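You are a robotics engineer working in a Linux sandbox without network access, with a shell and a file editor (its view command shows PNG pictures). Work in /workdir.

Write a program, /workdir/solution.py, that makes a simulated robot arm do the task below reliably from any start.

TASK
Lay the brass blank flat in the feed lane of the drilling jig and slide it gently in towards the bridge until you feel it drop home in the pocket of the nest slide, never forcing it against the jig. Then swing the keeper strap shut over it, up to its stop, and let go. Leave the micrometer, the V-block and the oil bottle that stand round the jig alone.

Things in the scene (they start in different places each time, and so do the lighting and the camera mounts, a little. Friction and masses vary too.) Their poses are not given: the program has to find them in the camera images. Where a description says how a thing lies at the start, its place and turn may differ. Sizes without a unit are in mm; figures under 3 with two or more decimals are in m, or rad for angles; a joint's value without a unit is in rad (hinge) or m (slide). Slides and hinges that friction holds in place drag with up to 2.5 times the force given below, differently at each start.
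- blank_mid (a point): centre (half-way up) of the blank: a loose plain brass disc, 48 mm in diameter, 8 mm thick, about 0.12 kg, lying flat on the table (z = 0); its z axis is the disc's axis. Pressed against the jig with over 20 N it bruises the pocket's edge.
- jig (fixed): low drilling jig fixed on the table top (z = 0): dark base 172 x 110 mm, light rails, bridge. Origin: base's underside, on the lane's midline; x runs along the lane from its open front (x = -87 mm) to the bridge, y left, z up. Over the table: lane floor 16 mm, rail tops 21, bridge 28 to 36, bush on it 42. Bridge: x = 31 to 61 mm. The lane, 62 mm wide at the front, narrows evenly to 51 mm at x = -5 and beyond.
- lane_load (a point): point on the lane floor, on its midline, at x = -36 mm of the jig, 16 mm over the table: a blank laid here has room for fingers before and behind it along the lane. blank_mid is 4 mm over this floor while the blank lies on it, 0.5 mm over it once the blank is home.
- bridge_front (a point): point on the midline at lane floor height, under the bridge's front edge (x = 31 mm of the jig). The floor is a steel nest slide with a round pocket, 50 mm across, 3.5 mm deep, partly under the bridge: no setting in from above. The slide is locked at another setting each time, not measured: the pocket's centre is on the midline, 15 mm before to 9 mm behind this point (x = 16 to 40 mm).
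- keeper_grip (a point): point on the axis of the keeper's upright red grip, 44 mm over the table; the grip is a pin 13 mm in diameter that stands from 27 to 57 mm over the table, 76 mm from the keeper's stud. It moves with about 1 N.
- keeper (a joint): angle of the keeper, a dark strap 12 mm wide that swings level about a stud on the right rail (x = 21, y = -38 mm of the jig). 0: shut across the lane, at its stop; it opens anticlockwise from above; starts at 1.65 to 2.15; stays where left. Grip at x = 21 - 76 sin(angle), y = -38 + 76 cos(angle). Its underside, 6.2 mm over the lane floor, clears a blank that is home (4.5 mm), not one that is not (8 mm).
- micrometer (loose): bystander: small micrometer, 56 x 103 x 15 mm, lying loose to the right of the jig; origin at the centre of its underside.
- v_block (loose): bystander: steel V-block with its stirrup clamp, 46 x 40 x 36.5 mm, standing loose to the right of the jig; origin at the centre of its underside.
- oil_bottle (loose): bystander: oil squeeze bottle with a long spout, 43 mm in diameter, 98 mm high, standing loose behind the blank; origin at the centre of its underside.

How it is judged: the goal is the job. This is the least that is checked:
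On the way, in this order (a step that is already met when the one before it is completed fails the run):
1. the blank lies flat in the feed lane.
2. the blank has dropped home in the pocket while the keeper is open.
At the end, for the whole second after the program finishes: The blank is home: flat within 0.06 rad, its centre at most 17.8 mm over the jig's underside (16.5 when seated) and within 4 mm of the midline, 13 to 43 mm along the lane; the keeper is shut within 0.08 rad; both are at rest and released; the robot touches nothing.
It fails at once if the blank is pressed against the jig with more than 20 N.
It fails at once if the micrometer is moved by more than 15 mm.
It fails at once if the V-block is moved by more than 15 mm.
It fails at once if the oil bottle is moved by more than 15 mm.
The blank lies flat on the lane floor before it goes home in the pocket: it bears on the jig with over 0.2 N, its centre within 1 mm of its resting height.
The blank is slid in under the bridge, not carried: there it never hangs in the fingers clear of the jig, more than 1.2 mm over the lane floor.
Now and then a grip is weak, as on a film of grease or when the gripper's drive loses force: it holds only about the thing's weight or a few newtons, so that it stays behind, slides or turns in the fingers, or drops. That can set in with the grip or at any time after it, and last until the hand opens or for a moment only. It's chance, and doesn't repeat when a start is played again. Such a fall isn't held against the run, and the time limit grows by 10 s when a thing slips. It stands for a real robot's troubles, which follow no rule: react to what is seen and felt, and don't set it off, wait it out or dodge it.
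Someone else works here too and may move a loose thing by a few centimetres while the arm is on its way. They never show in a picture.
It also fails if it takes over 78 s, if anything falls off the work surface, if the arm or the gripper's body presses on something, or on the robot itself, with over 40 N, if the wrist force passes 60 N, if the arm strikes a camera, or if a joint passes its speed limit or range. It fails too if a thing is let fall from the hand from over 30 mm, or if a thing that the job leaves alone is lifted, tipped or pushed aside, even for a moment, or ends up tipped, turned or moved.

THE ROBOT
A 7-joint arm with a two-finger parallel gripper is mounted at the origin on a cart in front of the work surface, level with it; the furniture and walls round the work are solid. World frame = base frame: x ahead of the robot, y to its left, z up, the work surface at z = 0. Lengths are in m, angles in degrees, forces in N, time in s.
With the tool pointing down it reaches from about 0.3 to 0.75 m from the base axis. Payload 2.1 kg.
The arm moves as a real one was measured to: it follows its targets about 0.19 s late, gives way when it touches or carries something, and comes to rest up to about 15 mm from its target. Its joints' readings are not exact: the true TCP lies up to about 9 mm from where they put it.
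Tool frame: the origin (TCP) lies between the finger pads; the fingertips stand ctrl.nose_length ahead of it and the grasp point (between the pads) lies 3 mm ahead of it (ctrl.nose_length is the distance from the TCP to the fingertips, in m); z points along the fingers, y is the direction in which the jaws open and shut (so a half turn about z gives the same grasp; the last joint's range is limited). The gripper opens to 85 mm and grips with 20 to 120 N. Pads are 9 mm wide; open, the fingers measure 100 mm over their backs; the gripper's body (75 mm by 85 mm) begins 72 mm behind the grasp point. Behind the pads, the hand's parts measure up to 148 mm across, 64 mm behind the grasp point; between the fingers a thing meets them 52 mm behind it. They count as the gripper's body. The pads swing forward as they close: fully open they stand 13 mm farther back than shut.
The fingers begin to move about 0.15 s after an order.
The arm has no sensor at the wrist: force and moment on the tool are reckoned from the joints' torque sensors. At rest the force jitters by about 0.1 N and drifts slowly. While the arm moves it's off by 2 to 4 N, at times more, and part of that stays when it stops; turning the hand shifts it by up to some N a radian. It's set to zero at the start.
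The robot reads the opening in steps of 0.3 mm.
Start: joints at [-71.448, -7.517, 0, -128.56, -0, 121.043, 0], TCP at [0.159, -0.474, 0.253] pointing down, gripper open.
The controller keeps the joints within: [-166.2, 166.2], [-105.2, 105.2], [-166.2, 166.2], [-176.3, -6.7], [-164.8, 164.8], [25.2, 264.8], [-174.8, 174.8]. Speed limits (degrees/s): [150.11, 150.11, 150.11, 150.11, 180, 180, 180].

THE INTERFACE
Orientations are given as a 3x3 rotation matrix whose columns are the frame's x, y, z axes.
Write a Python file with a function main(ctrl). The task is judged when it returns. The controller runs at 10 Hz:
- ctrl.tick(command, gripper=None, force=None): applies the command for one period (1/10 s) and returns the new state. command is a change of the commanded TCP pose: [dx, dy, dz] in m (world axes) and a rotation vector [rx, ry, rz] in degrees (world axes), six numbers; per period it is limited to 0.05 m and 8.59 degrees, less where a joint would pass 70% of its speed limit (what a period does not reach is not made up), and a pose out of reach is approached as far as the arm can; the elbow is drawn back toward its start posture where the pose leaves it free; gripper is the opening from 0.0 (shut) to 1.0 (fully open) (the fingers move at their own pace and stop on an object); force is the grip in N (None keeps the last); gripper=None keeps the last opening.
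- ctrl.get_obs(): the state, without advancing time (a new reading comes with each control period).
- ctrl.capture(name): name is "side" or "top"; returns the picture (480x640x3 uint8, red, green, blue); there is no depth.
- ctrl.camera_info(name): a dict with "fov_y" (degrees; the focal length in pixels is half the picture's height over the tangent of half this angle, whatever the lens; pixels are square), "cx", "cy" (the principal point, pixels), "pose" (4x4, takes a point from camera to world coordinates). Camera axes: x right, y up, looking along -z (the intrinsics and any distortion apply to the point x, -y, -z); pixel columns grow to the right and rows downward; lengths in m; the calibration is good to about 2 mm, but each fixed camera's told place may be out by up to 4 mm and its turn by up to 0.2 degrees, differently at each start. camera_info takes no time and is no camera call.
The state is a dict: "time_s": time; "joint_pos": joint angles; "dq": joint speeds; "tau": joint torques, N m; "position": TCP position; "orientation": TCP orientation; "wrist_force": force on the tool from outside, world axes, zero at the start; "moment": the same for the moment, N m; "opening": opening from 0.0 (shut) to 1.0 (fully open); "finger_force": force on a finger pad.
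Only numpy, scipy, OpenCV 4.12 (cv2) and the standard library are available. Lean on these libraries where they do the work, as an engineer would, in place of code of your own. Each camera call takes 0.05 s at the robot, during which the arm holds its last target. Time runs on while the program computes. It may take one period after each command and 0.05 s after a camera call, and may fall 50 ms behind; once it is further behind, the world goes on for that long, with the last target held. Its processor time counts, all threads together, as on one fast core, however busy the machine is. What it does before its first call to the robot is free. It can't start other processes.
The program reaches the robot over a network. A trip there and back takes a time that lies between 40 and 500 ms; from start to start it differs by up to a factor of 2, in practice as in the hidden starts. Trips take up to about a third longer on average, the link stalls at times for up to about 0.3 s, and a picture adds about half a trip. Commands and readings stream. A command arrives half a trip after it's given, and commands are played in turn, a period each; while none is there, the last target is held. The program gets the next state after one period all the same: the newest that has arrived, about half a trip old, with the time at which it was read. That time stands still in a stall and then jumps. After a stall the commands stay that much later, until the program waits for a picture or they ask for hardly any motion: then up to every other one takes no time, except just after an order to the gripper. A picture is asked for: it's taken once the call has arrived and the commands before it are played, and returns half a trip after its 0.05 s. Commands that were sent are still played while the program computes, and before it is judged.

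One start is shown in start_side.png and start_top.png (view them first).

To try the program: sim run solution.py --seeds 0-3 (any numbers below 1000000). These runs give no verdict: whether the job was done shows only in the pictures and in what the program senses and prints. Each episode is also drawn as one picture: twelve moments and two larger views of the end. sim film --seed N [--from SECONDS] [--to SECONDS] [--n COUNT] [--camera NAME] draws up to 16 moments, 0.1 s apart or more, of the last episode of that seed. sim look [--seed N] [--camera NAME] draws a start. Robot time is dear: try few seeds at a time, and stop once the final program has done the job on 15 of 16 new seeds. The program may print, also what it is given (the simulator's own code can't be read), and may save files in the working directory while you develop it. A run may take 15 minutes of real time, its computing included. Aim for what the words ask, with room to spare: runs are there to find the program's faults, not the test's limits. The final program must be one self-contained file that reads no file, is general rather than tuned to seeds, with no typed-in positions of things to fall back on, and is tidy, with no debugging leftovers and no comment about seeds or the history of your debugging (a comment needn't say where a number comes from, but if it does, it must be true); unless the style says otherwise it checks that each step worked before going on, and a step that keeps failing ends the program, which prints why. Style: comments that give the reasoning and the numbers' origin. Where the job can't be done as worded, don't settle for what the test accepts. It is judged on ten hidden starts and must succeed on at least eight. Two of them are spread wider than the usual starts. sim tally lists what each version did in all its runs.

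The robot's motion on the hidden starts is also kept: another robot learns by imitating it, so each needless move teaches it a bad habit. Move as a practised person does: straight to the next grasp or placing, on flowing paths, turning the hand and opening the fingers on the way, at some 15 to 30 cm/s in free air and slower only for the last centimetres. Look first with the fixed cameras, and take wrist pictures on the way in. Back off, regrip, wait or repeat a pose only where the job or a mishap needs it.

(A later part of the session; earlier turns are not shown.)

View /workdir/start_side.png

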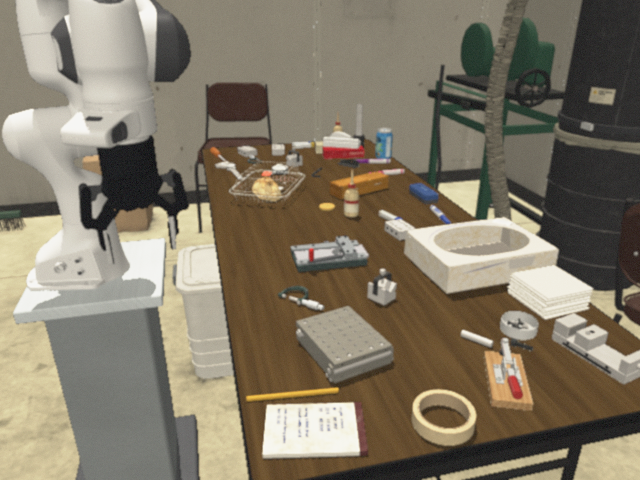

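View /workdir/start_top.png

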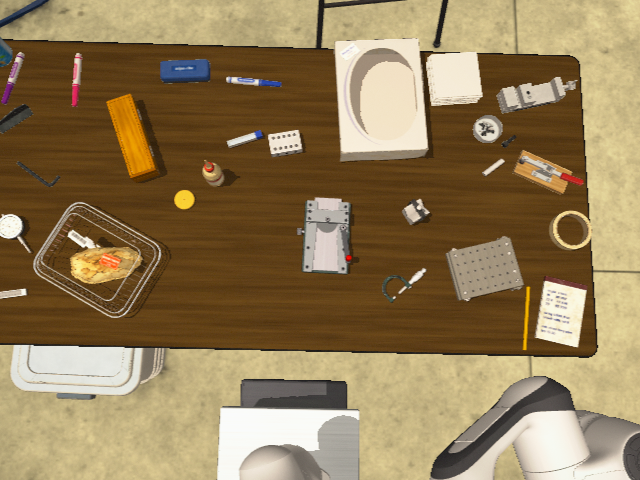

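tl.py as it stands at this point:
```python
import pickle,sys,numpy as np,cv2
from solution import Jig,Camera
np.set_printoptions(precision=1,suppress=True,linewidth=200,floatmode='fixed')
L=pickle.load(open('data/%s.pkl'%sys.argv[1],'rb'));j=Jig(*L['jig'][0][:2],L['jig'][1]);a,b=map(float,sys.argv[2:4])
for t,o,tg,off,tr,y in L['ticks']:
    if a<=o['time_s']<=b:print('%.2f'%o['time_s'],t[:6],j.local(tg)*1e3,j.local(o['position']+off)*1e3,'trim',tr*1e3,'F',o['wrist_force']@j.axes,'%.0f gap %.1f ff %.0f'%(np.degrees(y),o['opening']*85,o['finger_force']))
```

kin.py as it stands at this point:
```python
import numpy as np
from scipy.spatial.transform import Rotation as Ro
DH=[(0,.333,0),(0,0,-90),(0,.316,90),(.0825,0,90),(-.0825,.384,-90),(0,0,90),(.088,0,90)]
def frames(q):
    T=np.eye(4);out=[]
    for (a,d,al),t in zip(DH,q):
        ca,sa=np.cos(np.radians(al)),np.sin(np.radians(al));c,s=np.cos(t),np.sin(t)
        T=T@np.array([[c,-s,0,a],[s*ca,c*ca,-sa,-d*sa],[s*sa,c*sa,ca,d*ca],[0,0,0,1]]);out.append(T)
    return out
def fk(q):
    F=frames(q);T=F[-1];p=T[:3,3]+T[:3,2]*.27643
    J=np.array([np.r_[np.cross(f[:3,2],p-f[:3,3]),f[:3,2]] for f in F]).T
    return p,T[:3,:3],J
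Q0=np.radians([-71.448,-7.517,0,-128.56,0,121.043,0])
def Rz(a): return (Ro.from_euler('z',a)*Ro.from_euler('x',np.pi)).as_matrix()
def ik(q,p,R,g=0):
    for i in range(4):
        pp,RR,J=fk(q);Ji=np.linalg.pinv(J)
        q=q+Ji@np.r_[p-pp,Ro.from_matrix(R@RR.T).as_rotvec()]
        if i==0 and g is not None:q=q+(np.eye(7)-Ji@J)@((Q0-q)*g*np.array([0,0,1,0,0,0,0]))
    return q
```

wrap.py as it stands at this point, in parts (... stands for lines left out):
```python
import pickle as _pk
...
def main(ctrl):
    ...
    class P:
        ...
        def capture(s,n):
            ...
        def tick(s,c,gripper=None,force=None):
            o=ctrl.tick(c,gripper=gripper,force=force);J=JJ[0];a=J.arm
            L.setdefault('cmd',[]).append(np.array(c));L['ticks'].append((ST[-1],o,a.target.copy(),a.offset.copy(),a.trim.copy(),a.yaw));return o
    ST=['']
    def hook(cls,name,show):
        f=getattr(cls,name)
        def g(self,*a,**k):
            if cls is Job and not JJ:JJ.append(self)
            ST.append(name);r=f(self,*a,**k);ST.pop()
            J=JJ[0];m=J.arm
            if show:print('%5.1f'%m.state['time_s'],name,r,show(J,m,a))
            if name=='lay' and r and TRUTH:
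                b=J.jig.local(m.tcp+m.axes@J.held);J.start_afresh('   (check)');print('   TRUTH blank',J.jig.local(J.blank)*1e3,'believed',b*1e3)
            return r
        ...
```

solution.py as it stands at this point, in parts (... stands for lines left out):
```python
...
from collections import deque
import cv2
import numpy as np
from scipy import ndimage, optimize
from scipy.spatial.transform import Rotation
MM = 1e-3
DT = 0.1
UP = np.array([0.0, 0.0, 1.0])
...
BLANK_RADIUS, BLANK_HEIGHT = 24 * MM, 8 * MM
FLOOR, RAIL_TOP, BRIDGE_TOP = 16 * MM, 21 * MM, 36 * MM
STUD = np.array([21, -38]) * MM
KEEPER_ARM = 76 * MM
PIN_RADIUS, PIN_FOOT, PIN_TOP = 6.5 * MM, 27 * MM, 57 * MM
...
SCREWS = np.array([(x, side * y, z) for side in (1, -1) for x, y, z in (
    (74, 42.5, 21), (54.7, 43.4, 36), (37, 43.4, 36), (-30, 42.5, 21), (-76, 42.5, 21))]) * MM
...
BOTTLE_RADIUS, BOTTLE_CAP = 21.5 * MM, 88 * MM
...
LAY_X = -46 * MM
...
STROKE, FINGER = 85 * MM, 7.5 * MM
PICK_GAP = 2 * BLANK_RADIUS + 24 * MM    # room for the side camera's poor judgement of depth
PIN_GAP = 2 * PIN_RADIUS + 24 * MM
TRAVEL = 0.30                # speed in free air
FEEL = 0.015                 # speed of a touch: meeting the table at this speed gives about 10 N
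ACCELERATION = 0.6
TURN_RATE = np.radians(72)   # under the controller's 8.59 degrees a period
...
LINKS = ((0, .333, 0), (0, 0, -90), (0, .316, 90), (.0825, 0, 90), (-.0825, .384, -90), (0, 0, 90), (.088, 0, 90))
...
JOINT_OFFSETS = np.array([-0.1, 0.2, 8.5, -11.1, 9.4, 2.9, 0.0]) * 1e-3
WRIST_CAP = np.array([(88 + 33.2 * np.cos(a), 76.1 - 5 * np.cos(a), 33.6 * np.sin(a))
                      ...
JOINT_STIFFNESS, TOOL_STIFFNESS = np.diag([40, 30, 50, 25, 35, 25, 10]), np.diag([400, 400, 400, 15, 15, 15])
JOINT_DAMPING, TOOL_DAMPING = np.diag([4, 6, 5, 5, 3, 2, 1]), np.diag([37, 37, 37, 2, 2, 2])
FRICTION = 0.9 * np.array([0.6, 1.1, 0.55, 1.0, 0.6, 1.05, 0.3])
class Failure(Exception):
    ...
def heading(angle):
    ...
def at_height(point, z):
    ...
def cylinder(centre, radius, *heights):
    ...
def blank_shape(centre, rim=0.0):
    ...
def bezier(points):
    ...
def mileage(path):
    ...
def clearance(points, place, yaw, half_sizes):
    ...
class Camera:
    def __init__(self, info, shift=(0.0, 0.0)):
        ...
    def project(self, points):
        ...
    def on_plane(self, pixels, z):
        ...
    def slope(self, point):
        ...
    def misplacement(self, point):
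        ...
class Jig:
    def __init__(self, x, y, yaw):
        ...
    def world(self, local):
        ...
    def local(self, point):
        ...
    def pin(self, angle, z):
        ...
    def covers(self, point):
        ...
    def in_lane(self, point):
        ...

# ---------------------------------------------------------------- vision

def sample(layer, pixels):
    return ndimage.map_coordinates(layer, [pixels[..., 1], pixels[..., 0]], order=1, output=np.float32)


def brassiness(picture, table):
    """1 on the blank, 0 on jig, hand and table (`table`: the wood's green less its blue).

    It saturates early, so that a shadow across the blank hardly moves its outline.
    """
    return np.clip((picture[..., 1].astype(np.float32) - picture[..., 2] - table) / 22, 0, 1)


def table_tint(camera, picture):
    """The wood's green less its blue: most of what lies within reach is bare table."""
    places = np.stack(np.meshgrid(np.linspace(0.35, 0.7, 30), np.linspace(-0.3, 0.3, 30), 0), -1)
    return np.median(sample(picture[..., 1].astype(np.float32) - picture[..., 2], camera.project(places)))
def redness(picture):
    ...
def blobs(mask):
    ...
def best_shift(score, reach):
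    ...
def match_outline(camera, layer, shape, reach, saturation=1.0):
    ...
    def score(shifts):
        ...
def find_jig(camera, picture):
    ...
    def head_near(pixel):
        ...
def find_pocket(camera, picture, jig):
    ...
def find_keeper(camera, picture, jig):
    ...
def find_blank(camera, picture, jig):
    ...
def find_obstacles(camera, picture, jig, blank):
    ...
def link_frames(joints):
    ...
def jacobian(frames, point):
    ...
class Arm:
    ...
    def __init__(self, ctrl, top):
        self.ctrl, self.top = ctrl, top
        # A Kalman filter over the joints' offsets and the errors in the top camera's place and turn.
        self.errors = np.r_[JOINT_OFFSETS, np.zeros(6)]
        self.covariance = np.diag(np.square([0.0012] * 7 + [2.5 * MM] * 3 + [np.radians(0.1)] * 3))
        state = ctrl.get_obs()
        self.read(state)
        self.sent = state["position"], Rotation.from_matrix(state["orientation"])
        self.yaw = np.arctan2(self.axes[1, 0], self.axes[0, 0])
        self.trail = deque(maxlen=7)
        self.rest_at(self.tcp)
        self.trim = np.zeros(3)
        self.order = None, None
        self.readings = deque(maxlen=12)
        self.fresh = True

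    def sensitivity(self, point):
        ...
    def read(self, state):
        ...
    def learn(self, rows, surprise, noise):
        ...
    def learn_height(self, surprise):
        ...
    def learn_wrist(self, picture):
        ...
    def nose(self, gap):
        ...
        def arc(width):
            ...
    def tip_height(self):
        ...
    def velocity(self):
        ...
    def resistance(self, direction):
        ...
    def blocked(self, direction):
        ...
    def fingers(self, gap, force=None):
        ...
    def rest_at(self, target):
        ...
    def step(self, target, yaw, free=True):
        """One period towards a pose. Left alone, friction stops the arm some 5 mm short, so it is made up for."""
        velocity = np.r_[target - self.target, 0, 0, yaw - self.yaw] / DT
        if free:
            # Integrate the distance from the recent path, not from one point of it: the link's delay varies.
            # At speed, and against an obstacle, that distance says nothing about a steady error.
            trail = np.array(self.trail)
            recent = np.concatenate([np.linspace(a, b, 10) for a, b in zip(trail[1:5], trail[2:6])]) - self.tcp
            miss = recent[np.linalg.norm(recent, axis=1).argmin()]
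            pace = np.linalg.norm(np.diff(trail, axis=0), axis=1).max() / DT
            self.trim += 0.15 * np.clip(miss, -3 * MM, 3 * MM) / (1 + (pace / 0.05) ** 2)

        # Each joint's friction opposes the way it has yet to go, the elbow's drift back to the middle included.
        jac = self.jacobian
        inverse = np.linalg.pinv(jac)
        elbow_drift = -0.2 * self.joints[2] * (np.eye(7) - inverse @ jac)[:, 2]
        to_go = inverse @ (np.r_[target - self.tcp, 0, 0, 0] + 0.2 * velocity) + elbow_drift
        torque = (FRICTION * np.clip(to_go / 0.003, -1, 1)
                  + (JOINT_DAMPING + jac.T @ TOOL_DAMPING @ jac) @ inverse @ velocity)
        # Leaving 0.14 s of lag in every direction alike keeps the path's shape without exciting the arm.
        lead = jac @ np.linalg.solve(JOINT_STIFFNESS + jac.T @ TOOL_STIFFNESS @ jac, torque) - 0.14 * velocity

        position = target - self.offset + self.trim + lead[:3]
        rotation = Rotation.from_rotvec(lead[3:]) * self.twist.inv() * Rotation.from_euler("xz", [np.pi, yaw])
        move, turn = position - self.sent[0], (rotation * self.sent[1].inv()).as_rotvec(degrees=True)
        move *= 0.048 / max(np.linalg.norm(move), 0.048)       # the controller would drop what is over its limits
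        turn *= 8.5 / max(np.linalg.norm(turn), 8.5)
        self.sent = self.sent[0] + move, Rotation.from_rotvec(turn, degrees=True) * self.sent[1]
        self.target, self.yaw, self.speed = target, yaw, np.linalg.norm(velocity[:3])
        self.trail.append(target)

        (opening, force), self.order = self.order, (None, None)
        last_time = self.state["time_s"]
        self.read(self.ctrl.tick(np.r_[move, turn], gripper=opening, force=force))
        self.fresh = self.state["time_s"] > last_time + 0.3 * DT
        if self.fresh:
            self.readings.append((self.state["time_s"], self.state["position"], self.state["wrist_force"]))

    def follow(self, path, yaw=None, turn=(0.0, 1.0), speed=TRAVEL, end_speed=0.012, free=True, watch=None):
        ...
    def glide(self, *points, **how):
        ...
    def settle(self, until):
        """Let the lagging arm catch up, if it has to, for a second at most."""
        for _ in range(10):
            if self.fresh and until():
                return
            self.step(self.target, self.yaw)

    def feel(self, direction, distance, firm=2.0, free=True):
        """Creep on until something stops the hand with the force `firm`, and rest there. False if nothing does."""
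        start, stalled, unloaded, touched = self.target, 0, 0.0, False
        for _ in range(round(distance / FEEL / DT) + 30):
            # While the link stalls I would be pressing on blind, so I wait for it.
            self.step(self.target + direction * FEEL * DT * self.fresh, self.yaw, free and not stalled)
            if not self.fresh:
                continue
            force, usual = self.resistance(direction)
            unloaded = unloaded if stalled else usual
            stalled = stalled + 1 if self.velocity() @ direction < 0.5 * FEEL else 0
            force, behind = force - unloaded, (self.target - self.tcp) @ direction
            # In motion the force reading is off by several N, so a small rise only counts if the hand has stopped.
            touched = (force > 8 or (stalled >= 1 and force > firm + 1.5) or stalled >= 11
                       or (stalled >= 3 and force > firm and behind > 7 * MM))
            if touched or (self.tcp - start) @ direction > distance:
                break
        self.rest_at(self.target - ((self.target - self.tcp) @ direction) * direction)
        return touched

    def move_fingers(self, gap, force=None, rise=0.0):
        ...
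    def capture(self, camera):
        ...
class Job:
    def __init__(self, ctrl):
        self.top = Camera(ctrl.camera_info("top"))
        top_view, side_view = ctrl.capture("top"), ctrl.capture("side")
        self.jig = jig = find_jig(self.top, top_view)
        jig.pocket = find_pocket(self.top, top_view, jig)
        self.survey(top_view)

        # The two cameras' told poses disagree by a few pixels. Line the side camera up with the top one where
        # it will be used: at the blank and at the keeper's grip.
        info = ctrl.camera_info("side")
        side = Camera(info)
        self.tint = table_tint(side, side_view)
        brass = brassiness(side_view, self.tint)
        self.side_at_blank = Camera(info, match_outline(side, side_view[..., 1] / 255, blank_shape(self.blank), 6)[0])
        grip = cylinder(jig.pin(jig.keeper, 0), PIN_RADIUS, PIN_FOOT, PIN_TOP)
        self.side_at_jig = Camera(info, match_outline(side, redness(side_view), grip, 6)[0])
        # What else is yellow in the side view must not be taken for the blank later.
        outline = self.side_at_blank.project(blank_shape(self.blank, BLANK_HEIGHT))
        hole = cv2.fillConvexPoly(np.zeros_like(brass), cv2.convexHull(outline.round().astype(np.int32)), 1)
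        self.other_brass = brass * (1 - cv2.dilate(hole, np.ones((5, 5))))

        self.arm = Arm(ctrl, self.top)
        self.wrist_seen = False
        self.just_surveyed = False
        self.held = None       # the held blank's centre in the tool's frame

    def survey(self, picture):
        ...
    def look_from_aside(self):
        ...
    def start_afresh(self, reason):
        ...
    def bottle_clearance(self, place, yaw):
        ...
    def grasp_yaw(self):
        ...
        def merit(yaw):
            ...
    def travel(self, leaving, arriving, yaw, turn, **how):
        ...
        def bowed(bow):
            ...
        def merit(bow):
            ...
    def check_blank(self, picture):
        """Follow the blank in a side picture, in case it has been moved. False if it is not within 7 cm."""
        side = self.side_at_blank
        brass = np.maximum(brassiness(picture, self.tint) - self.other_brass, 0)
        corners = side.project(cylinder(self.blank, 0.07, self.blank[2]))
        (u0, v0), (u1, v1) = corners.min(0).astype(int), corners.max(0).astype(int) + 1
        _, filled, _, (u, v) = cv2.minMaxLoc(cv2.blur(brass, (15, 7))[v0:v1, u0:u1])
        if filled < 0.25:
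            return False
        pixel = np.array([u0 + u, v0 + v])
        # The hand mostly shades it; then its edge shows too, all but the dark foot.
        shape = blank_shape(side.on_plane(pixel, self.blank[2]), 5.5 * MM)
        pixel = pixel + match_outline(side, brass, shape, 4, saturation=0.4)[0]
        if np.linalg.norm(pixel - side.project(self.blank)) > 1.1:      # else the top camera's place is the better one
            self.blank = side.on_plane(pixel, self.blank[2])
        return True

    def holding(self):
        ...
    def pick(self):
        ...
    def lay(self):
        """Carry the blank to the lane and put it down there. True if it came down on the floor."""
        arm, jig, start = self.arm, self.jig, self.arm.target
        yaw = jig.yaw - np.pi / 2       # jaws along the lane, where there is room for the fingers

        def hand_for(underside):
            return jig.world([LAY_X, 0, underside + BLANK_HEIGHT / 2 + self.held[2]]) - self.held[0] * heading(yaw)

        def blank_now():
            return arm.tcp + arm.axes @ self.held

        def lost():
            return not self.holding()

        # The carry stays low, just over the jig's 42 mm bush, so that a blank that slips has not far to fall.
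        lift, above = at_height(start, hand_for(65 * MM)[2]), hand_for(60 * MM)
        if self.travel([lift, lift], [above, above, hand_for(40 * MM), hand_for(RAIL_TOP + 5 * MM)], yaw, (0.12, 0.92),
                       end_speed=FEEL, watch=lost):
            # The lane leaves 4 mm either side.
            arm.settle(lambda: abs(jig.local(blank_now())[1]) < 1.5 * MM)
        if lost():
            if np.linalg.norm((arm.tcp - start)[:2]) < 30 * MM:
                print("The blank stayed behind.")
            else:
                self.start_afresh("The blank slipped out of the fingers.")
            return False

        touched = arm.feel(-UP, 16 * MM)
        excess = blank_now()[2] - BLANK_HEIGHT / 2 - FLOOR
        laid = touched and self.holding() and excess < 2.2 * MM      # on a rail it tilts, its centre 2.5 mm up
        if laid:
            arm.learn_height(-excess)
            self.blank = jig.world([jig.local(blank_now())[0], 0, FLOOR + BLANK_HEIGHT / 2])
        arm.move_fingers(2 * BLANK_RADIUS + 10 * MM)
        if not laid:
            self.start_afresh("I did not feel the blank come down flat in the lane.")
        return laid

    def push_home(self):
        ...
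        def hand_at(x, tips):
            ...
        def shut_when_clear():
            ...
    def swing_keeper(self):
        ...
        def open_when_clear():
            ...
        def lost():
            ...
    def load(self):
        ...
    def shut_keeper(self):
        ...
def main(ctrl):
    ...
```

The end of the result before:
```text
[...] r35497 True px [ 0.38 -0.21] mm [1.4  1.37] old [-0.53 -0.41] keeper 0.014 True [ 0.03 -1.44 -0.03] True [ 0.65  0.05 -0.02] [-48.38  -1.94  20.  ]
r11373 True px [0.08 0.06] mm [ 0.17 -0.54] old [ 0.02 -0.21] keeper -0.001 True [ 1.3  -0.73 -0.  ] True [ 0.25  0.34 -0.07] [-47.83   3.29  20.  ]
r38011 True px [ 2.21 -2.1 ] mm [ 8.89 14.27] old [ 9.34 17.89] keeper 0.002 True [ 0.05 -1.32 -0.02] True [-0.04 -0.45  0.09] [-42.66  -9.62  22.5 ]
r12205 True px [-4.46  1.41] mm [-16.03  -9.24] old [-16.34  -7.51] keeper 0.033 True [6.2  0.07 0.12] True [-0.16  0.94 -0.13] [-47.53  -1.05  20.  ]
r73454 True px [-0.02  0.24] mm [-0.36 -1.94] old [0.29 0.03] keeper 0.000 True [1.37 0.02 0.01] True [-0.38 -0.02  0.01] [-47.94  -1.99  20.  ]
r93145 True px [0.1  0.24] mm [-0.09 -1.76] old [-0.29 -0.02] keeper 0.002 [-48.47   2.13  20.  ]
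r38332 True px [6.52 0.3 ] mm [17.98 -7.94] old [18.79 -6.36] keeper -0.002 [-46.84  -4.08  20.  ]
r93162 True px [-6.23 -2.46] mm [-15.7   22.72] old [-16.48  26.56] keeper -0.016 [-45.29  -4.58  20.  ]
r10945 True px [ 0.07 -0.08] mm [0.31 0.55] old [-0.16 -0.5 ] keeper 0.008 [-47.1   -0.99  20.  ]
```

```bash
cd /workdir; . mk.sh; mk 1 0; sim run dev.py --seeds 20-23 | grep -v drawn
```

```text
seed 20: ran (26.19 s, 0.23 s of it while the program computed)
  peaks (forces smoothed over 0.04 s; joint_speed as a share of its limit): {'wrist_N': 12.59, 'joint_speed': 0.46}; upsets: ['blank was moved 26 mm at 2.9 s']
  printed:
      4.3 check_blank True blank [484.4 181.9   4. ]
      4.5 learn None surprise [2.35, 0.05] offset [-7.   0.4 -3.5]
      6.2 learn None surprise 0.48 offset [-7.2 -0.4 -2.9]
      6.8 pick True gap 44.9 tips 0.5 held [-1.5  0.  16.1] yaw -9
      9.6 learn None surprise 0.42 offset [-5.3  0.7 -3. ]
     10.1 lay True blank [-45.3   1.1  19.7]
       (check)
     12.6 start_afresh None blank [436.4 -47.3  20. ] local [-48.7  -1.6  20. ]
       TRUTH blank [-48.7  -1.6  20. ] believed [-45.3   1.1  19.7]
     17.6 push_home True tcp [-2.4 -0.7 39.5] tips 1.3 past 2.3
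     24.9 swing_keeper True angle 0.004
    The blank is home and the keeper is shut.
    data/r48613.pkl
seed 21: ran (28.33 s, 0.23 s of it while the program computed)
  peaks (forces smoothed over 0.04 s; joint_speed as a share of its limit): {'wrist_N': 12.77, 'joint_speed': 0.45}
  printed:
      4.3 check_blank True blank [510.  167.1   4. ]
      4.7 learn None surprise [-1.7, -2.0] offset [-3.2  7.9 -3.4]
      6.2 learn None surprise 0.29 offset [-3.3  7.6 -2.9]
      6.8 pick True gap 44.6 tips 0.5 held [-1.8  0.  16.3] yaw -11
     10.4 learn None surprise 0.74 offset [-1.4  8.6 -3.3]
     10.8 lay True blank [-46.3   0.8  19.6]
       (check)
     13.7 start_afresh None blank [533.1  -4.5  20. ] local [-48.3   0.3  20. ]
       TRUTH blank [-48.3   0.3  20. ] believed [-46.3   0.8  19.6]
     19.0 push_home True tcp [ 2.4 -0.4 39.4] tips 1.3 past 1.9
     27.0 swing_keeper True angle -0.008
    The blank is home and the keeper is shut.
    data/r75287.pkl
seed 22: ran (28.09 s, 0.2 s of it while the program computed)
  peaks (forces smoothed over 0.04 s; joint_speed as a share of its limit): {'wrist_N': 12.73, 'joint_speed': 0.46}
  printed:
      5.0 check_blank True blank [615.8 241.4   4. ]
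      5.4 learn None surprise [2.1, 0.25] offset [-7.4  2.2 -3.8]
      7.0 learn None surprise 0.3 offset [-7.5  1.6 -3.7]
      7.7 pick True gap 44.6 tips -0.0 held [-2.3  0.  15.7] yaw -14
     10.7 learn None surprise 0.29 offset [-5.3  2.2 -3.7]
     11.2 lay True blank [-44.2   1.3  19.7]
       (check)
     13.9 start_afresh None blank [519.4 -58.4  20. ] local [-47.6   3.8  20. ]
       TRUTH blank [-47.6   3.8  20. ] believed [-44.2   1.3  19.7]
     19.0 push_home True tcp [-1.8 -1.8 39.5] tips 1.3 past 1.5
     26.7 swing_keeper True angle 0.011
    The blank is home and the keeper is shut.
    data/r21980.pkl
seed 23: ran (27.8 s, 0.18 s of it while the program computed)
  peaks (forces smoothed over 0.04 s; joint_speed as a share of its limit): {'wrist_N': 12.19, 'joint_speed': 0.45}; upsets: ['blank was moved 27 mm at 2.9 s']
  printed:
      4.3 check_blank True blank [508.1 266.8   4. ]
      4.6 learn None surprise [2.15, -1.2] offset [-5.3  0.2 -3.4]
      6.3 learn None surprise 0.41 offset [-5.3 -0.  -3.1]
      6.9 pick True gap 44.6 tips -0.0 held [-1.6  0.  15.7] yaw -45
     10.2 learn None surprise 0.07 offset [-2.4  2.5 -3.7]
     10.8 lay True blank [-46.4   2.1  19.9]
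       (check)
     13.6 start_afresh None blank [524.3 -80.9  20. ] local [-50.1   3.5  20. ]
       TRUTH blank [-50.1   3.5  20. ] believed [-46.4   2.1  19.9]
     18.9 push_home True tcp [ 4.1 -1.2 39.5] tips 1.3 past 3.3
     26.4 swing_keeper True angle 0.010
    The blank is home and the keeper is shut.
    data/r20679.pkl
4 run
```

```bash
cd /workdir; python3 tl.py r21980 4.3 11.4 | cut -c1-150; python3 tl.py r20679 8.8 11 | cut -c1-150; python3 - <<'E'
import pickle,numpy as np
for f in 'r48613 r75287 r21980 r20679'.split():
    L=pickle.load(open('data/%s.pkl'%f,'rb'))
    for n,im,o in L['pics'][2:4]:print(f,n,o['time_s'],(o['position']*1e3).round(1),o['dq'].round(1))
E
```

```text
4.38 pick [ 75.2 293.6  69.4] [ 68.0 289.8  76.8] trim [ 0.3 -0.2  0.2] F [ 0.9 -1.2  2.0] -14 gap 72.1 ff 0
4.48 pick [ 75.3 293.7  68.2] [ 69.7 291.1  71.8] trim [ 0.4 -0.1  0.2] F [ 0.7 -0.7  0.9] -14 gap 72.1 ff 0
5.14 settle [ 75.3 293.7  68.2] [ 73.8 288.8  64.9] trim [0.6 0.3 0.7] F [0.3 0.9 0.9] -14 gap 72.1 ff 0
5.53 pick [ 75.0 292.2  62.7] [ 75.3 286.9  66.7] trim [0.5 0.8 1.0] F [ 0.5 -0.4  0.8] -14 gap 72.1 ff 0
5.63 pick [ 75.2 293.4  50.7] [ 75.6 287.7  67.1] trim [0.5 1.0 1.1] F [ 0.5 -1.1  1.6] -14 gap 72.1 ff 0
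5.72 pick [ 75.3 293.6  40.5] [ 75.4 287.9  67.0] trim [0.5 1.0 1.2] F [ 0.7 -1.5  1.4] -14 gap 72.1 ff 0
5.83 pick [ 75.3 293.7  33.1] [ 75.1 287.4  64.5] trim [0.4 1.1 1.2] F [ 0.7 -1.9  1.1] -14 gap 72.1 ff 0
5.93 pick [ 75.3 293.7  27.7] [ 75.1 287.8  58.2] trim [0.4 1.1 1.2] F [ 1.4 -0.0  2.1] -14 gap 72.1 ff 0
6.03 pick [ 75.3 293.7  23.9] [ 74.6 289.6  48.6] trim [0.4 1.2 1.2] F [ 0.5 -1.2  2.0] -14 gap 72.1 ff 0
6.13 pick [ 75.3 293.7  21.1] [ 73.7 290.9  38.0] trim [0.4 1.3 1.2] F [ 0.7 -0.8  1.7] -14 gap 72.1 ff 0
6.23 pick [ 75.3 293.7  19.2] [ 72.9 291.1  29.0] trim [0.4 1.3 1.2] F [ 0.3 -1.0  1.8] -14 gap 72.1 ff 0
6.33 feel [ 75.3 293.7  17.7] [ 72.6 290.9  22.7] trim [0.5 1.4 1.2] F [1.4 0.0 1.4] -14 gap 72.1 ff 0
6.43 feel [ 75.3 293.7  16.2] [ 72.7 290.7  19.0] trim [0.6 1.5 1.2] F [ 0.8 -0.3  2.0] -14 gap 72.1 ff 0
6.53 feel [ 75.3 293.7  14.7] [ 72.6 291.2  17.2] trim [0.8 1.8 1.2] F [ 0.5 -1.5  1.0] -14 gap 72.1 ff 0
6.63 feel [ 75.3 293.7  13.2] [ 72.8 291.4  16.1] trim [1.0 2.0 1.2] F [ 0.8 -1.9  1.5] -14 gap 72.1 ff 0
6.73 feel [ 75.3 293.7  11.7] [ 73.3 290.9  15.3] trim [1.3 2.3 1.2] F [ 0.6 -0.9  1.7] -14 gap 72.1 ff 0
6.83 feel [ 75.3 293.7  10.2] [ 73.6 290.5  14.2] trim [1.5 2.7 1.2] F [ 1.8 -1.5  1.3] -14 gap 72.1 ff 0
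6.93 feel [ 75.3 293.7   8.7] [ 73.9 290.7  13.2] trim [1.7 3.1 1.2] F [-2.2 -2.9  4.8] -14 gap 72.1 ff 2
7.03 feel [ 75.3 293.7   7.2] [ 74.1 290.7  13.2] trim [1.8 3.5 1.2] F [-2.8 -2.4  7.0] -14 gap 72.1 ff 3
7.13 move_f [ 75.4 293.7  16.3] [ 74.3 290.7  13.3] trim [1.8 3.5 1.2] F [-5.7 -3.5 11.0] -14 gap 72.1 ff 5
7.23 move_f [ 75.4 293.7  19.2] [ 74.3 290.7  13.3] trim [1.8 3.5 1.2] F [-5.9 -3.8 11.4] -14 gap 72.1 ff 5
7.33 move_f [ 75.4 293.7  19.2] [ 74.3 290.7  13.5] trim [1.8 3.5 1.2] F [-4.0 -3.1  6.8] -14 gap 72.1 ff 3
7.43 move_f [ 75.4 293.7  19.2] [ 76.0 294.0  16.3] trim [1.8 3.5 1.2] F [ 0.3 -0.8 -1.2] -14 gap 61.0 ff 0
7.53 move_f [ 75.4 293.7  19.2] [ 78.2 297.5  19.1] trim [1.8 3.5 1.2] F [-3.3 -2.4  7.3] -14 gap 46.3 ff 18
7.63 move_f [ 75.4 293.7  19.2] [ 78.5 297.5  20.3] trim [1.8 3.5 1.2] F [-0.4 -0.3 -1.4] -14 gap 44.6 ff 44
7.73 move_f [ 75.4 293.7  19.2] [ 78.4 295.8  19.8] trim [1.8 3.5 1.2] F [-0.3  1.2 -1.9] -14 gap 44.6 ff 44
7.83 lay [ 75.4 293.6  25.2] [ 78.4 295.4  19.6] trim [1.5 3.3 1.1] F [0.3 1.8 0.4] -14 gap 44.6 ff 44
7.93 lay [ 75.2 293.2  37.2] [ 78.3 295.4  19.5] trim [1.4 3.1 1.1] F [-0.9  1.6  2.2] -14 gap 44.6 ff 45
8.03 lay [ 73.4 288.8  54.4] [ 78.0 295.1  19.6] trim [1.3 3.1 1.1] F [-0.1  1.3 -0.1] -14 gap 44.6 ff 44
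8.13 lay [ 66.3 271.6  68.7] [ 77.8 294.5  20.0] trim [1.3 3.1 1.1] F [-0.2  0.9 -1.4] -18 gap 44.6 ff 44
8.23 lay [ 55.2 244.6  75.6] [ 77.8 294.0  23.7] trim [1.3 3.1 1.1] F [ 0.8 -0.3 -1.9] -25 gap 44.6 ff 44
8.33 lay [ 43.9 217.0  78.5] [ 77.7 291.9  33.4] trim [1.2 3.1 1.1] F [ 1.1  0.7 -2.8] -32 gap 44.6 ff 44
8.43 lay [ 32.5 189.2  79.9] [ 76.5 285.6  47.3] trim [1.2 3.1 1.1] F [-0.7  0.7 -1.6] -39 gap 44.6 ff 44
8.53 lay [ 21.2 161.5  80.4] [ 70.1 268.3  64.1] trim [1.2 3.1 1.1] F [ 1.1  0.5 -1.0] -46 gap 44.6 ff 44
8.62 lay [  9.8 133.7  80.3] [ 60.4 245.6  74.4] trim [1.2 3.1 1.1] F [ 0.5  0.5 -0.5] -53 gap 44.6 ff 44
8.73 lay [ -1.6 106.0  79.7] [ 47.3 213.8  80.9] trim [1.2 3.1 1.1] F [-0.5  1.6 -0.6] -60 gap 44.6 ff 44
8.83 lay [-12.9  78.4  78.6] [ 34.5 182.8  82.1] trim [1.2 3.1 1.1] F [-0.1  0.7 -0.2] -67 gap 44.6 ff 44
8.93 lay [-23.0  53.9  76.9] [ 21.6 151.9  81.0] trim [1.2 3.1 1.1] F [ 0.2  2.0 -0.4] -74 gap 44.6 ff 44
9.03 lay [-31.7  32.6  74.6] [  8.9 122.6  79.2] trim [1.2 3.1 1.1] F [0.2 0.1 0.3] -79 gap 44.6 ff 44
9.13 lay [-37.9  17.4  71.6] [-3.6 95.2 77.4] trim [1.1 3.1 1.1] F [ 0.2 -0.0 -0.0] -83 gap 44.6 ff 44
9.23 lay [-42.2   6.9  67.7] [-15.2  69.5  75.8] trim [1.1 3.1 1.1] F [ 0.0 -0.3 -0.2] -85 gap 44.6 ff 44
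9.33 lay [-44.8   0.6  62.4] [-25.7  46.2  73.9] trim [1.1 3.1 1.1] F [ 0.6  0.7 -0.3] -85 gap 44.6 ff 44
9.43 lay [-45.8  -1.7  56.7] [-34.5  26.8  71.4] trim [1.1 3.1 1.2] F [ 0.3 -1.0 -0.7] -85 gap 44.6 ff 44
9.53 lay [-46.0  -2.2  52.2] [-41.0  12.5  68.1] trim [1.1 3.1 1.2] F [ 0.6  0.3 -1.5] -85 gap 44.6 ff 44
9.63 lay [-46.0  -2.3  48.9] [-46.0   3.7  64.8] trim [1.1 3.1 1.2] F [-1.4 -0.1  0.2] -85 gap 44.6 ff 44
9.73 lay [-46.0  -2.3  46.5] [-49.0  -1.3  60.5] trim [1.2 3.1 1.2] F [-1.3 -0.2  0.0] -85 gap 44.6 ff 44
9.83 lay [-46.0  -2.3  45.7] [-50.1  -3.5  54.8] trim [1.2 3.1 1.2] F [-0.1  0.8 -0.1] -85 gap 44.6 ff 44
9.93 feel [-46.0  -2.3  44.2] [-50.6  -3.3  48.9] trim [1.3 3.2 1.1] F [0.4 0.0 0.6] -85 gap 44.6 ff 44
10.03 feel [-46.0  -2.3  42.7] [-51.2  -2.1  44.1] trim [1.5 3.3 1.1] F [-0.3 -0.8  0.0] -85 gap 44.6 ff 44
10.12 feel [-46.0  -2.3  41.2] [-50.7  -1.3  41.5] trim [1.8 3.3 1.2] F [-0.4 -0.9 -0.4] -85 gap 44.6 ff 44
10.23 feel [-46.0  -2.3  39.7] [-49.6  -0.8  40.1] trim [2.1 3.3 1.3] F [-0.4 -0.4  0.1] -85 gap 44.6 ff 44
10.33 feel [-46.0  -2.3  38.2] [-48.7  -0.2  39.2] trim [2.4 3.1 1.4] F [-0.6 -0.8  0.7] -85 gap 44.6 ff 44
10.43 feel [-46.0  -2.3  36.7] [-48.1   0.7  38.2] trim [2.8 2.9 1.5] F [-0.1 -1.2 -0.3] -85 gap 44.6 ff 44
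10.53 feel [-46.0  -2.3  35.2] [-47.7   1.1  37.0] trim [3.2 2.5 1.5] F [-0.1 -0.9 -0.3] -85 gap 44.6 ff 44
10.63 feel [-46.0  -2.3  33.7] [-47.5   1.0  35.6] trim [3.5 2.1 1.5] F [-0.2  0.1 -0.5] -85 gap 44.6 ff 44
10.72 feel [-46.0  -2.3  32.2] [-47.3   0.8  35.4] trim [3.7 1.7 1.5] F [-2.6  1.2  5.9] -85 gap 44.6 ff 48
10.83 move_f [-46.0  -2.3  35.6] [-47.1   0.8  35.5] trim [3.7 1.7 1.5] F [-4.8  1.6  9.7] -85 gap 44.6 ff 50
10.93 move_f [-46.0  -2.3  35.6] [-47.1   0.8  35.5] trim [3.7 1.7 1.5] F [-5.4  1.3 11.0] -85 gap 44.6 ff 51
11.03 move_f [-46.0  -2.3  35.6] [-47.0   0.7  35.5] trim [3.7 1.7 1.5] F [-6.0  1.8 10.5] -85 gap 44.6 ff 51
11.13 move_f [-46.0  -2.3  35.6] [-46.0   0.1  35.5] trim [3.7 1.7 1.5] F [-0.6  0.6  1.4] -85 gap 55.7 ff 0
11.23 move_f [-46.0  -2.3  35.6] [-44.0  -1.0  35.4] trim [3.7 1.7 1.5] F [-0.7  0.2  0.6] -85 gap 58.0 ff 0
11.33 start_ [-46.0  -2.3  41.6] [-43.0  -1.6  35.1] trim [3.4 1.4 1.5] F [-0.2  0.9  0.8] -85 gap 58.0 ff 0
8.82 lay [-46.0  -1.5  52.5] [-66.2  41.1  77.0] trim [0.8 2.3 1.4] F [ 0.3  0.2 -1.6] -104 gap 44.6 ff 44
8.93 lay [-46.0  -1.6  49.1] [-63.0  22.5  74.7] trim [0.8 2.3 1.4] F [-0.6 -0.5 -0.5] -104 gap 44.6 ff 44
9.03 lay [-46.0  -1.6  46.7] [-59.9   9.2  68.7] trim [0.8 2.3 1.4] F [ 0.2 -1.0 -0.3] -104 gap 44.6 ff 44
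9.12 lay [-46.0  -1.6  45.7] [-57.1   2.3  62.6] trim [0.9 2.2 1.4] F [-0.9 -1.4 -1.0] -104 gap 44.6 ff 44
9.22 settle [-46.0  -1.6  45.7] [-53.2  -1.8  56.2] trim [1.0 2.1 1.4] F [ 0.2 -1.5 -0.7] -104 gap 44.6 ff 44
9.32 feel [-46.0  -1.6  44.2] [-50.4  -3.8  50.3] trim [1.2 2.1 1.4] F [-0.1 -1.5 -0.5] -104 gap 44.6 ff 44
9.43 feel [-46.0  -1.6  42.7] [-49.5  -4.2  45.4] trim [1.4 2.1 1.4] F [ 0.2 -2.4 -0.4] -104 gap 44.6 ff 44
9.53 feel [-46.0  -1.6  41.2] [-49.5  -3.4  41.9] trim [1.7 2.3 1.4] F [-1.0 -1.2 -0.4] -104 gap 44.6 ff 44
9.62 feel [-46.0  -1.6  39.7] [-49.6  -2.7  40.3] trim [2.1 2.4 1.5] F [-0.9 -1.9 -0.0] -104 gap 44.6 ff 44
9.72 feel [-46.0  -1.6  38.2] [-49.5  -2.4  39.9] trim [2.5 2.4 1.6] F [-1.4 -1.9 -0.2] -104 gap 44.6 ff 44
9.82 feel [-46.0  -1.6  36.7] [-49.3  -2.3  39.7] trim [2.5 2.4 1.6] F [-1.0 -1.8  0.2] -104 gap 44.6 ff 44
9.93 feel [-46.0  -1.6  35.2] [-49.1  -1.5  39.1] trim [2.5 2.4 1.6] F [-0.9 -2.2 -0.2] -104 gap 44.6 ff 44
10.03 feel [-46.0  -1.6  33.7] [-49.1  -0.3  37.8] trim [2.5 2.4 1.6] F [ 0.2 -0.7 -1.5] -104 gap 44.6 ff 44
10.12 feel [-46.0  -1.6  32.2] [-49.0   0.6  36.3] trim [2.9 2.2 1.6] F [ 0.4 -0.6 -1.0] -104 gap 44.6 ff 44
10.23 feel [-46.0  -1.6  30.7] [-48.7   0.8  35.6] trim [3.2 1.8 1.6] F [-1.6 -0.9  3.7] -104 gap 44.6 ff 46
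10.32 move_f [-46.0  -1.6  35.7] [-48.6   0.8  35.6] trim [3.2 1.8 1.6] F [-2.7 -1.4  6.9] -104 gap 44.6 ff 48
10.43 move_f [-46.0  -1.6  35.7] [-48.6   0.8  35.6] trim [3.2 1.8 1.6] F [-4.4 -0.9  9.6] -104 gap 44.6 ff 50
10.53 move_f [-46.0  -1.6  35.7] [-48.6   0.8  35.6] trim [3.2 1.8 1.6] F [-4.7 -0.9 10.6] -104 gap 44.6 ff 51
10.63 move_f [-46.0  -1.6  35.7] [-48.5   0.8  35.6] trim [3.2 1.8 1.6] F [-5.4 -1.0 11.0] -104 gap 44.6 ff 51
10.72 move_f [-46.0  -1.6  35.7] [-48.4   0.7  35.6] trim [3.2 1.8 1.6] F [-0.5 -1.0  0.5] -104 gap 48.3 ff 0
10.82 move_f [-46.0  -1.6  35.7] [-46.2   0.4  35.6] trim [3.2 1.8 1.6] F [ 0.0 -1.3 -0.8] -104 gap 58.0 ff 0
10.93 start_ [-46.0  -1.6  41.7] [-44.4   0.3  35.5] trim [3.1 1.5 1.6] F [ 0.0 -0.9 -0.0] -104 gap 58.0 ff 0
r48613 side 4.2583 [509.8 159.6  69.5] [ 9.2  1.4 -8.8  0.1 -0.   2.5  0.3]
r48613 top 4.5417 [511.  160.2  68.9] [ 0.9 -0.  -1.   2.1 -0.  -0.6 -0. ]
r75287 side 4.35 [514.2 160.9  69. ] [ 7.4  1.1 -7.1  0.1  0.   1.9  0.2]
r75287 top 4.7083 [516.  161.3  69.3] [ 0.4 -0.  -0.4  2.2  0.  -0.7  0.1]
r21980 side 5.0417 [621.7 230.2  68.5] [ 0.  -0.  -0.   0.2  0.1  0.  -0.1]
r21980 top 5.4333 [623.1 231.3  69.6] [ 3.8  0.  -3.2  2.2  1.7 -0.2 -0.8]
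r20679 side 4.3333 [490.8 242.3  69.1] [ 10.8   0.8 -10.6   0.1  -0.    2.6   0. ]
r20679 top 4.625 [492.2 242.7  68.5] [ 1.5 -0.1 -1.4  2.2  0.  -0.5 -0.1]
```

```bash
cd /workdir; cat > reg.py <<'E'
from kin import *
import pickle,sys
from scipy.optimize import least_squares
np.set_printoptions(precision=2,suppress=True,linewidth=200)
Kq=np.diag([40,30,50,25,35,25,10.]);Kx=np.diag([400,400,400,15,15,15.]);Dq=np.diag([4,6,5,5,3,2,1.]);Dx=np.diag([37,37,37,2,2,2.])
AA=[];BB=[]
def fit(A,B): return least_squares(lambda x:np.r_[A@x-B,x[7:14]*.7,(x[15]-1)],np.r_[np.ones(7)*.7,np.zeros(7),.1,1],loss='soft_l1')
for f in sys.argv[1:]:
    L=pickle.load(open('data/%s.pkl'%f,'rb'));T=L['ticks'];p=np.array([.159,-.474,.253]);R=Rz(np.radians(-71.448));C=[]
    for c in L['cmd']:p=p+c[:3];R=Ro.from_rotvec(c[3:],degrees=True).as_matrix()@R;C.append((p,R))
    A=[];B=[]
    for i in range(8,len(T)-3):
        o=T[i][1];tg=np.array([t[2] for t in T[i-6:i+1]])
        if T[i][0] not in('feel','push_home','settle','pick','lay','swing_keeper') or np.linalg.norm(np.diff(tg,axis=0),axis=1).max()>.0055 or o['finger_force']>.5 and o['opening']<.3 or any(t[0]=='move_fingers' for t in T[i-3:i+4]):continue
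        q=np.radians(o['joint_pos']);dq=np.radians(o['dq']);pp,RR,J=fk(q);G=J@np.linalg.inv(Kq+J.T@Kx@J)
        e=np.mean([np.r_[C[k][0]-pp,Ro.from_matrix(C[k][1]@RR.T).as_rotvec()] for k in(i-2,i-3)],0);w=np.array([1e3]*3+[150]*3)
        if (abs(dq)>.005).sum()<4:continue
        A.append(np.c_[G*np.tanh(dq/.004),G,J@dq,G@(Dq+J.T@Dx@J)@dq]*w[:,None]);B.append(e*w)
    A=np.vstack(A);B=np.concatenate(B);s=fit(A,B);print(f,len(B)//6,s.x);AA.append(A);BB.append(B)
A=np.vstack(AA);B=np.concatenate(BB);s=fit(A,B);print('all',s.x,(A@s.x-B).reshape(-1,6).std(0))
E
python3 reg.py r48613 r75287 r21980 r20679 r48853 r35497 r11373 r38011 r12205 r73454
```

```text
r48613 31 [ 1.35 -0.78  1.91  1.73  1.09  0.87  0.32  0.48  0.07 -0.35  0.58  0.45  0.93 -0.04 -0.28  2.19]
r75287 38 [ 1.01  1.63  0.75  0.55  0.9   0.83  0.36  0.23 -2.28 -0.21  1.65  0.2   0.81 -0.01 -0.18  1.97]
r21980 33 [ 1.   -0.77  1.24  2.51  0.93  0.89  0.32 -0.3   0.01  0.99  0.05 -0.07  0.93  0.05 -0.24  2.3 ]
r20679 35 [ 0.64  0.47  1.06 -0.83  0.51  0.97  0.35 -0.37 -1.04  1.27  2.91 -0.05  0.94  0.04 -0.18  1.7 ]
r48853 35 [ 0.63 -0.4   0.53  0.96  0.91  0.79  0.42  0.04 -0.16 -0.15  1.28  0.08  0.85  0.04 -0.2   1.73]
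r35497 44 [ 0.24 -0.83  0.58 -0.04  1.07  0.77  0.24  0.5   0.07 -0.2   2.23 -0.22  0.82 -0.09 -0.13  2.24]
r11373 32 [ 1.32  0.12  1.65 -0.88  0.79  0.83  0.51 -0.18 -0.6   0.13  2.76  0.06  0.72  0.04 -0.17  1.56]
r38011 34 [ 0.92 -0.07  0.84  0.5   1.15  0.92  0.32  0.24 -0.09 -0.19  1.71  0.05  0.81 -0.03 -0.08  0.65]
r12205 38 [ 0.94  0.46  1.24  0.65  0.95  0.9   0.34  0.51 -0.95 -0.41  1.36  0.26  0.82 -0.08 -0.18  1.76]
r73454 35 [ 1.5  -0.37  2.07 -0.44  1.31  0.81  0.28 -0.4  -0.06  0.41  2.34 -0.29  0.75 -0.01 -0.19  1.66]
all [ 0.98  1.16  1.17  0.44  0.95  0.87  0.35 -0.04 -1.67  0.16  1.75  0.03  0.85 -0.02 -0.17  1.63] [1.89 1.34 1.34 0.84 0.78 0.81]
```

```bash
cd /workdir; cat > reg2.py <<'E'
exec(open('reg.py').read().split('AA=')[0])
A=[];B=[]
for f in sys.argv[1:]:
    L=pickle.load(open('data/%s.pkl'%f,'rb'));T=L['ticks'];p=np.array([.159,-.474,.253]);C=[]
    for c in L['cmd']:p=p+c[:3];C.append(p)
    ends=[i for i in range(len(T)-1) if T[i][0]=='feel' and T[i+1][0]!='feel'][:2]
    for i in ends:
        i-=3;o=T[i][1];q=np.radians(o['joint_pos']);pp,RR,J=fk(q);G=J@np.linalg.inv(Kq+J.T@Kx@J);lat=np.cross([0,0,1],pp);lat/=np.linalg.norm(lat)
        e=(C[i-2]-pp)@lat*1e3;n=-(np.eye(7)-np.linalg.pinv(J)@J)[:,2]*q[2]
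        print(f,'q3 %.1f'%np.degrees(q[2]),'cmd-meas lat %.1f'%e,'trim %.1f'%(T[i][4]@lat*1e3),'dq',o['dq'][[0,2,4,6]],'G',(lat@G[:3]*1e3)[[0,2,4,6]],'r %.2f'%np.hypot(*pp[:2]))
E
python3 reg2.py r48613 r75287 r21980 r20679 r35497 r11373 r12205 r73454
```

```text
r48613 q3 13.0 cmd-meas lat 1.3 trim 0.4 dq [ 2.75 -3.01 -0.05  0.02] G [1.88 1.71 0.53 1.81] r 0.52
r48613 q3 -6.7 cmd-meas lat 2.0 trim 2.7 dq [-0.59  1.72  0.02  3.87] G [2.17 1.89 0.68 2.05] r 0.44
r75287 q3 12.9 cmd-meas lat 1.0 trim 0.4 dq [ 4.44 -4.31  0.01 -0.02] G [1.86 1.68 0.52 1.77] r 0.54
r75287 q3 -6.4 cmd-meas lat -1.0 trim 1.9 dq [-3.59  3.23  0.01 -0.01] G [1.89 1.68 0.58 1.79] r 0.54
r21980 q3 10.1 cmd-meas lat 2.8 trim 1.7 dq [ 2.25 -3.37  4.23 -4.8 ] G [1.73 1.36 0.42 1.49] r 0.67
r21980 q3 -9.4 cmd-meas lat -0.2 trim 3.2 dq [-1.14  2.1  -0.03  1.1 ] G [1.9  1.69 0.59 1.8 ] r 0.53
r20679 q3 13.6 cmd-meas lat 3.2 trim 1.1 dq [ 4.43 -4.86  3.59 -1.21] G [1.79 1.57 0.49 1.67] r 0.58
r20679 q3 -8.0 cmd-meas lat 1.5 trim 2.8 dq [ 0.02  1.2  -0.02  3.72] G [1.89 1.68 0.59 1.79] r 0.53
r35497 q3 12.7 cmd-meas lat 2.2 trim 1.3 dq [ 2.79 -3.46  3.5  -4.33] G [1.83 1.65 0.52 1.74] r 0.55
r35497 q3 -6.0 cmd-meas lat 1.3 trim 2.4 dq [ 0.01  0.96 -0.    1.44] G [1.97 1.76 0.64 1.87] r 0.50
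r11373 q3 17.7 cmd-meas lat 1.0 trim 0.7 dq [ 7.91 -7.49 -0.02  0.  ] G [1.93 1.77 0.54 1.88] r 0.49
r11373 q3 -4.6 cmd-meas lat 1.3 trim 1.6 dq [-1.61  1.36 -0.01 -0.04] G [2.12 1.87 0.69 2.01] r 0.45
r12205 q3 11.4 cmd-meas lat 2.1 trim 1.1 dq [ 1.79 -2.99  5.01 -6.62] G [1.75 1.46 0.45 1.57] r 0.62
r12205 q3 -8.2 cmd-meas lat 1.3 trim 1.4 dq [-2.83  3.01 -0.    0.06] G [2.11 1.86 0.68 2.  ] r 0.46
r73454 q3 13.8 cmd-meas lat 2.2 trim 1.1 dq [ 3.45 -4.17  2.79 -3.27] G [1.85 1.68 0.52 1.77] r 0.53
r73454 q3 -10.3 cmd-meas lat 1.5 trim 1.7 dq [-2.24  2.63  0.02  0.02] G [2.01 1.79 0.65 1.91] r 0.49
```

```bash
cd /workdir; python3 - <<'E'
s=open('solution.py').read()
def rep(a,b):
    global s
    assert s.count(a)==1,a
    s=s.replace(a,b)
rep('''            self.trim += 0.15 * np.clip(miss, -3 * MM, 3 * MM) / (1 + (pace / 0.05) ** 2)
''','''            self.trim += 0.15 * np.clip(miss, -3 * MM, 3 * MM) / (1 + (pace / 0.05) ** 2)
            # Sideways, what was learnt at one place only half holds at the next: it fades by 1/e in 0.5 m.
            self.trim[:2] *= 1 - np.linalg.norm(velocity[:2]) * DT / 0.5
''')
rep("def feel(self, direction, distance, firm=2.0, free=True):","def feel(self, direction, distance, speed=FEEL, firm=2.0, free=True):")
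rep("distance / FEEL / DT","distance / speed / DT");rep("direction * FEEL * DT","direction * speed * DT");rep("< 0.5 * FEEL","< 0.5 * speed")
rep("behind > 7 * MM","behind > 0.5 * speed")
rep("self.rest_at(self.target - ((self.target - self.tcp) @ direction) * direction)","self.rest_at(self.tcp)")
rep("touched = arm.feel(-UP, 16 * MM)\n","touched = arm.feel(-UP, 16 * MM, speed=0.011)      # slower still: 20 N would bruise the jig\n")
rep('''def brassiness(picture, table):
    """1 on the blank, 0 on jig, hand and table (`table`: the wood's green less its blue).

    It saturates early, so that a shadow across the blank hardly moves its outline.
    """
    return np.clip((picture[..., 1].astype(np.float32) - picture[..., 2] - table) / 22, 0, 1)
''','''def brassiness(picture, table, limit=1):
    """0 on jig, hand and table (`table`: the wood's green less its blue), about 1 on shaded brass, more on lit."""
    return np.clip((picture[..., 1].astype(np.float32) - picture[..., 2] - table) / 22, 0, limit)
''')
rep("self.other_brass = brass * (1 - cv2.dilate(hole, np.ones((5, 5))))","self.other_yellow = (brass > 0.5) & (cv2.dilate(hole, np.ones((5, 5))) == 0)")
rep("brass = np.maximum(brassiness(picture, self.tint) - self.other_brass, 0)","brass = brassiness(picture, self.tint, limit=4) * ~self.other_yellow")
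rep("cv2.blur(brass, (15, 7))","cv2.blur(np.minimum(brass, 1), (15, 7))")
rep("match_outline(side, brass, shape, 4, saturation=0.4)","match_outline(side, brass, shape, 4, saturation=3)")
open('solution.py','w').write(s)
s=open('wrap.py').read()
s=s.replace("            o=ctrl.tick(c,gripper=gripper,force=force);J=JJ[0];a=J.arm","""            J=JJ[0];a=J.arm
            if FAULT and ST[-1]=='lay' and not DONE:
                if FAULT[0]=='drop' and J.jig.local(a.tcp)[1]<FAULT[1]:gripper=.75;DONE.append(4)
                if FAULT[0]=='rail':J.held[0]+=FAULT[1];DONE.append(-1)
            elif DONE and DONE[0]>0:
                DONE[0]-=1
                if DONE[0]==0:gripper=0
            o=ctrl.tick(c,gripper=gripper,force=force)""").replace("    ST=['']","    ST=[''];DONE=[]")
s=s.replace("            ST.append(name);","            if name=='lay' and FAULT and FAULT[0]=='rail' and not DONE:self.held[0]+=FAULT[1];DONE.append(-1)\n            ST.append(name);")
open('wrap.py','w').write(s)
E
echo 'mk(){ (cat solution.py; echo "TRUTH=$1;FINAL=$2;FAULT=${3:-None}"; cat wrap.py) > dev.py; }' > mk.sh; OMP_NUM_THREADS=1 python3 vtest.py | tail -11 | cut -c1-90; . mk.sh; mk 0 0 "('drop',.2)"; sim run dev.py --seeds 24; mk 0 0 "('drop',.11)"; sim run dev.py --seeds 25;  mk 0 0 "('rail',.008)"; sim run dev.py --seeds 26
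```

```text
r70648 True px [-0.35 -0.02] mm [-1.03  0.52] old [0. 0.] keeper -0.005 
r48853 True px [ 0.07 -0.21] mm [0.61 1.72] old [-0.56  0.12] keeper 0.002 True [-0.96 -1.
r35497 True px [ 0.08 -0.11] mm [0.39 0.8 ] old [-0.53 -0.41] keeper 0.014 True [ 0.03 -1.
r11373 True px [0.03 0.06] mm [ 0.03 -0.51] old [ 0.02 -0.21] keeper -0.001 True [ 1.3  -0
r38011 True px [ 2.36 -2.2 ] mm [ 9.45 14.92] old [ 9.34 17.89] keeper 0.002 True [ 0.05 -
r12205 True px [-5.01  1.36] mm [-17.59  -8.48] old [-16.34  -7.51] keeper 0.033 True [6.2
r73454 True px [-0.07  0.14] mm [-0.38 -1.1 ] old [0.29 0.03] keeper 0.000 True [1.37 0.02
r93145 True px [0.1  0.24] mm [-0.09 -1.76] old [-0.29 -0.02] keeper 0.002 [-48.47   2.13 
r38332 True px [6.17 0.4 ] mm [16.86 -8.41] old [18.79 -6.36] keeper -0.002 [-46.84  -4.08
r93162 True px [-5.63 -2.51] mm [-13.94  22.8 ] old [-16.48  26.56] keeper -0.016 [-45.29 
r10945 True px [ 0.22 -0.03] mm [0.67 0.09] old [-0.16 -0.5 ] keeper 0.008 [-47.1   -0.99 
seed 24: ran (33.83 s, 0.25 s of it while the program computed)
  peaks (forces smoothed over 0.04 s; joint_speed as a share of its limit): {'wrist_N': 19.97, 'joint_speed': 0.44}; upsets: ['blank was moved 35 mm at 2.7 s']
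  printed:
      4.1 check_blank True blank [555.9  66.4   4. ]
      4.4 learn None surprise [-2.45, 2.3] offset [-10.   10.9  -3.6]
      6.1 learn None surprise 0.4 offset [-10.1  10.4  -3.2]
      6.7 pick True gap 44.6 tips 0.3 held [-1.7  0.  16. ] yaw -13
    The blank stayed behind.
      7.1 lay False blank [-44.  188.9   6.9]
      7.8 check_blank True blank [555.9  66.4   4. ]
    A finger came down on something.
     11.8 start_afresh None blank [559.1  66.1   4. ] local [-40.1 190.2   4. ]
     11.8 pick False gap 0.0 tips 145.4 held [-1.7  0.  16. ] yaw -13
     15.9 learn None surprise 0.13 offset [-10.1  10.2  -3.3]
     16.5 pick True gap 44.6 tips 0.3 held [-2.2 -0.  16. ] yaw -13
     19.7 learn None surprise 0.44 offset [-7.7 11.3 -3.8]
     20.1 lay True blank [-46.8   1.   19.6]
     24.2 push_home True tcp [ 1.1 -0.6 39.4] tips 1.3 past 2.1
     32.5 swing_keeper True angle 0.003
    The blank is home and the keeper is shut.
    data/r79377.pkl
seed 24 drawn, picture: /workdir/pics/film_29_24.png
1 run
seed 25: ran (28.86 s, 0.33 s of it while the program computed)
  peaks (forces smoothed over 0.04 s; joint_speed as a share of its limit): {'wrist_N': 11.28, 'joint_speed': 0.46}
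  printed:
      4.2 check_blank True blank [570.1 128.8   4. ]
      4.5 learn None surprise [1.05, 2.15] offset [-10.2   4.   -3.7]
      6.0 learn None surprise 0.44 offset [-10.4   3.6  -3.3]
      6.6 pick True gap 44.6 tips -0.0 held [-1.3  0.  15.6] yaw -14
    The blank slipped out of the fingers.
     10.6 start_afresh None blank [ 469.4 -163.7   22.5] local [-44.4   8.3  22.5]
     10.6 lay False blank [-220.3 -158.7  154.2]
     14.5 pick True gap 44.9 tips 16.2 held [-0.3  0.  13.3] yaw -94
     16.4 learn None surprise -2.12 offset [-7.6  5.5 -4.2]
     16.8 lay True blank [-45.7   0.1  21.3]
     20.4 push_home True tcp [-13.   -0.5  39.7] tips 1.5 past 1.0
     27.5 swing_keeper True angle -0.006
    The blank is home and the keeper is shut.
    data/r8929.pkl
seed 25 drawn, picture: /workdir/pics/film_30_25.png
1 run
seed 26: ran (28.4 s, 0.23 s of it while the program computed)
  peaks (forces smoothed over 0.04 s; joint_speed as a share of its limit): {'wrist_N': 12.57, 'joint_speed': 0.46}
  printed:
      4.3 check_blank True blank [440.2 214.    4. ]
      4.6 learn None surprise [-1.05, 1.15] offset [-9.3  4.6 -3.4]
      6.2 learn None surprise 0.37 offset [-9.4  4.6 -2.8]
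      6.8 pick True gap 44.9 tips 0.5 held [-1.7 -0.  16.1] yaw -8
    The blank stayed behind.
      7.5 lay False blank [-55.7 300.4  43.1]
      9.1 check_blank True blank [439.9 189.2   4. ]
     10.7 learn None surprise 0.14 offset [-9.2  4.3 -3. ]
     11.3 pick True gap 44.9 tips 1.1 held [-1.6  0.  16.7] yaw -8
     15.2 learn None surprise 1.0 offset [-5.9  7.8 -3.2]
     15.6 lay True blank [-45.8   0.4  19.2]
     19.7 push_home True tcp [ 8.8 -0.2 39.8] tips 1.7 past 4.0
     27.0 swing_keeper True angle 0.011
    The blank is home and the keeper is shut.
    data/r92326.pkl
seed 26 drawn, picture: /workdir/pics/film_31_26.png
1 run
```

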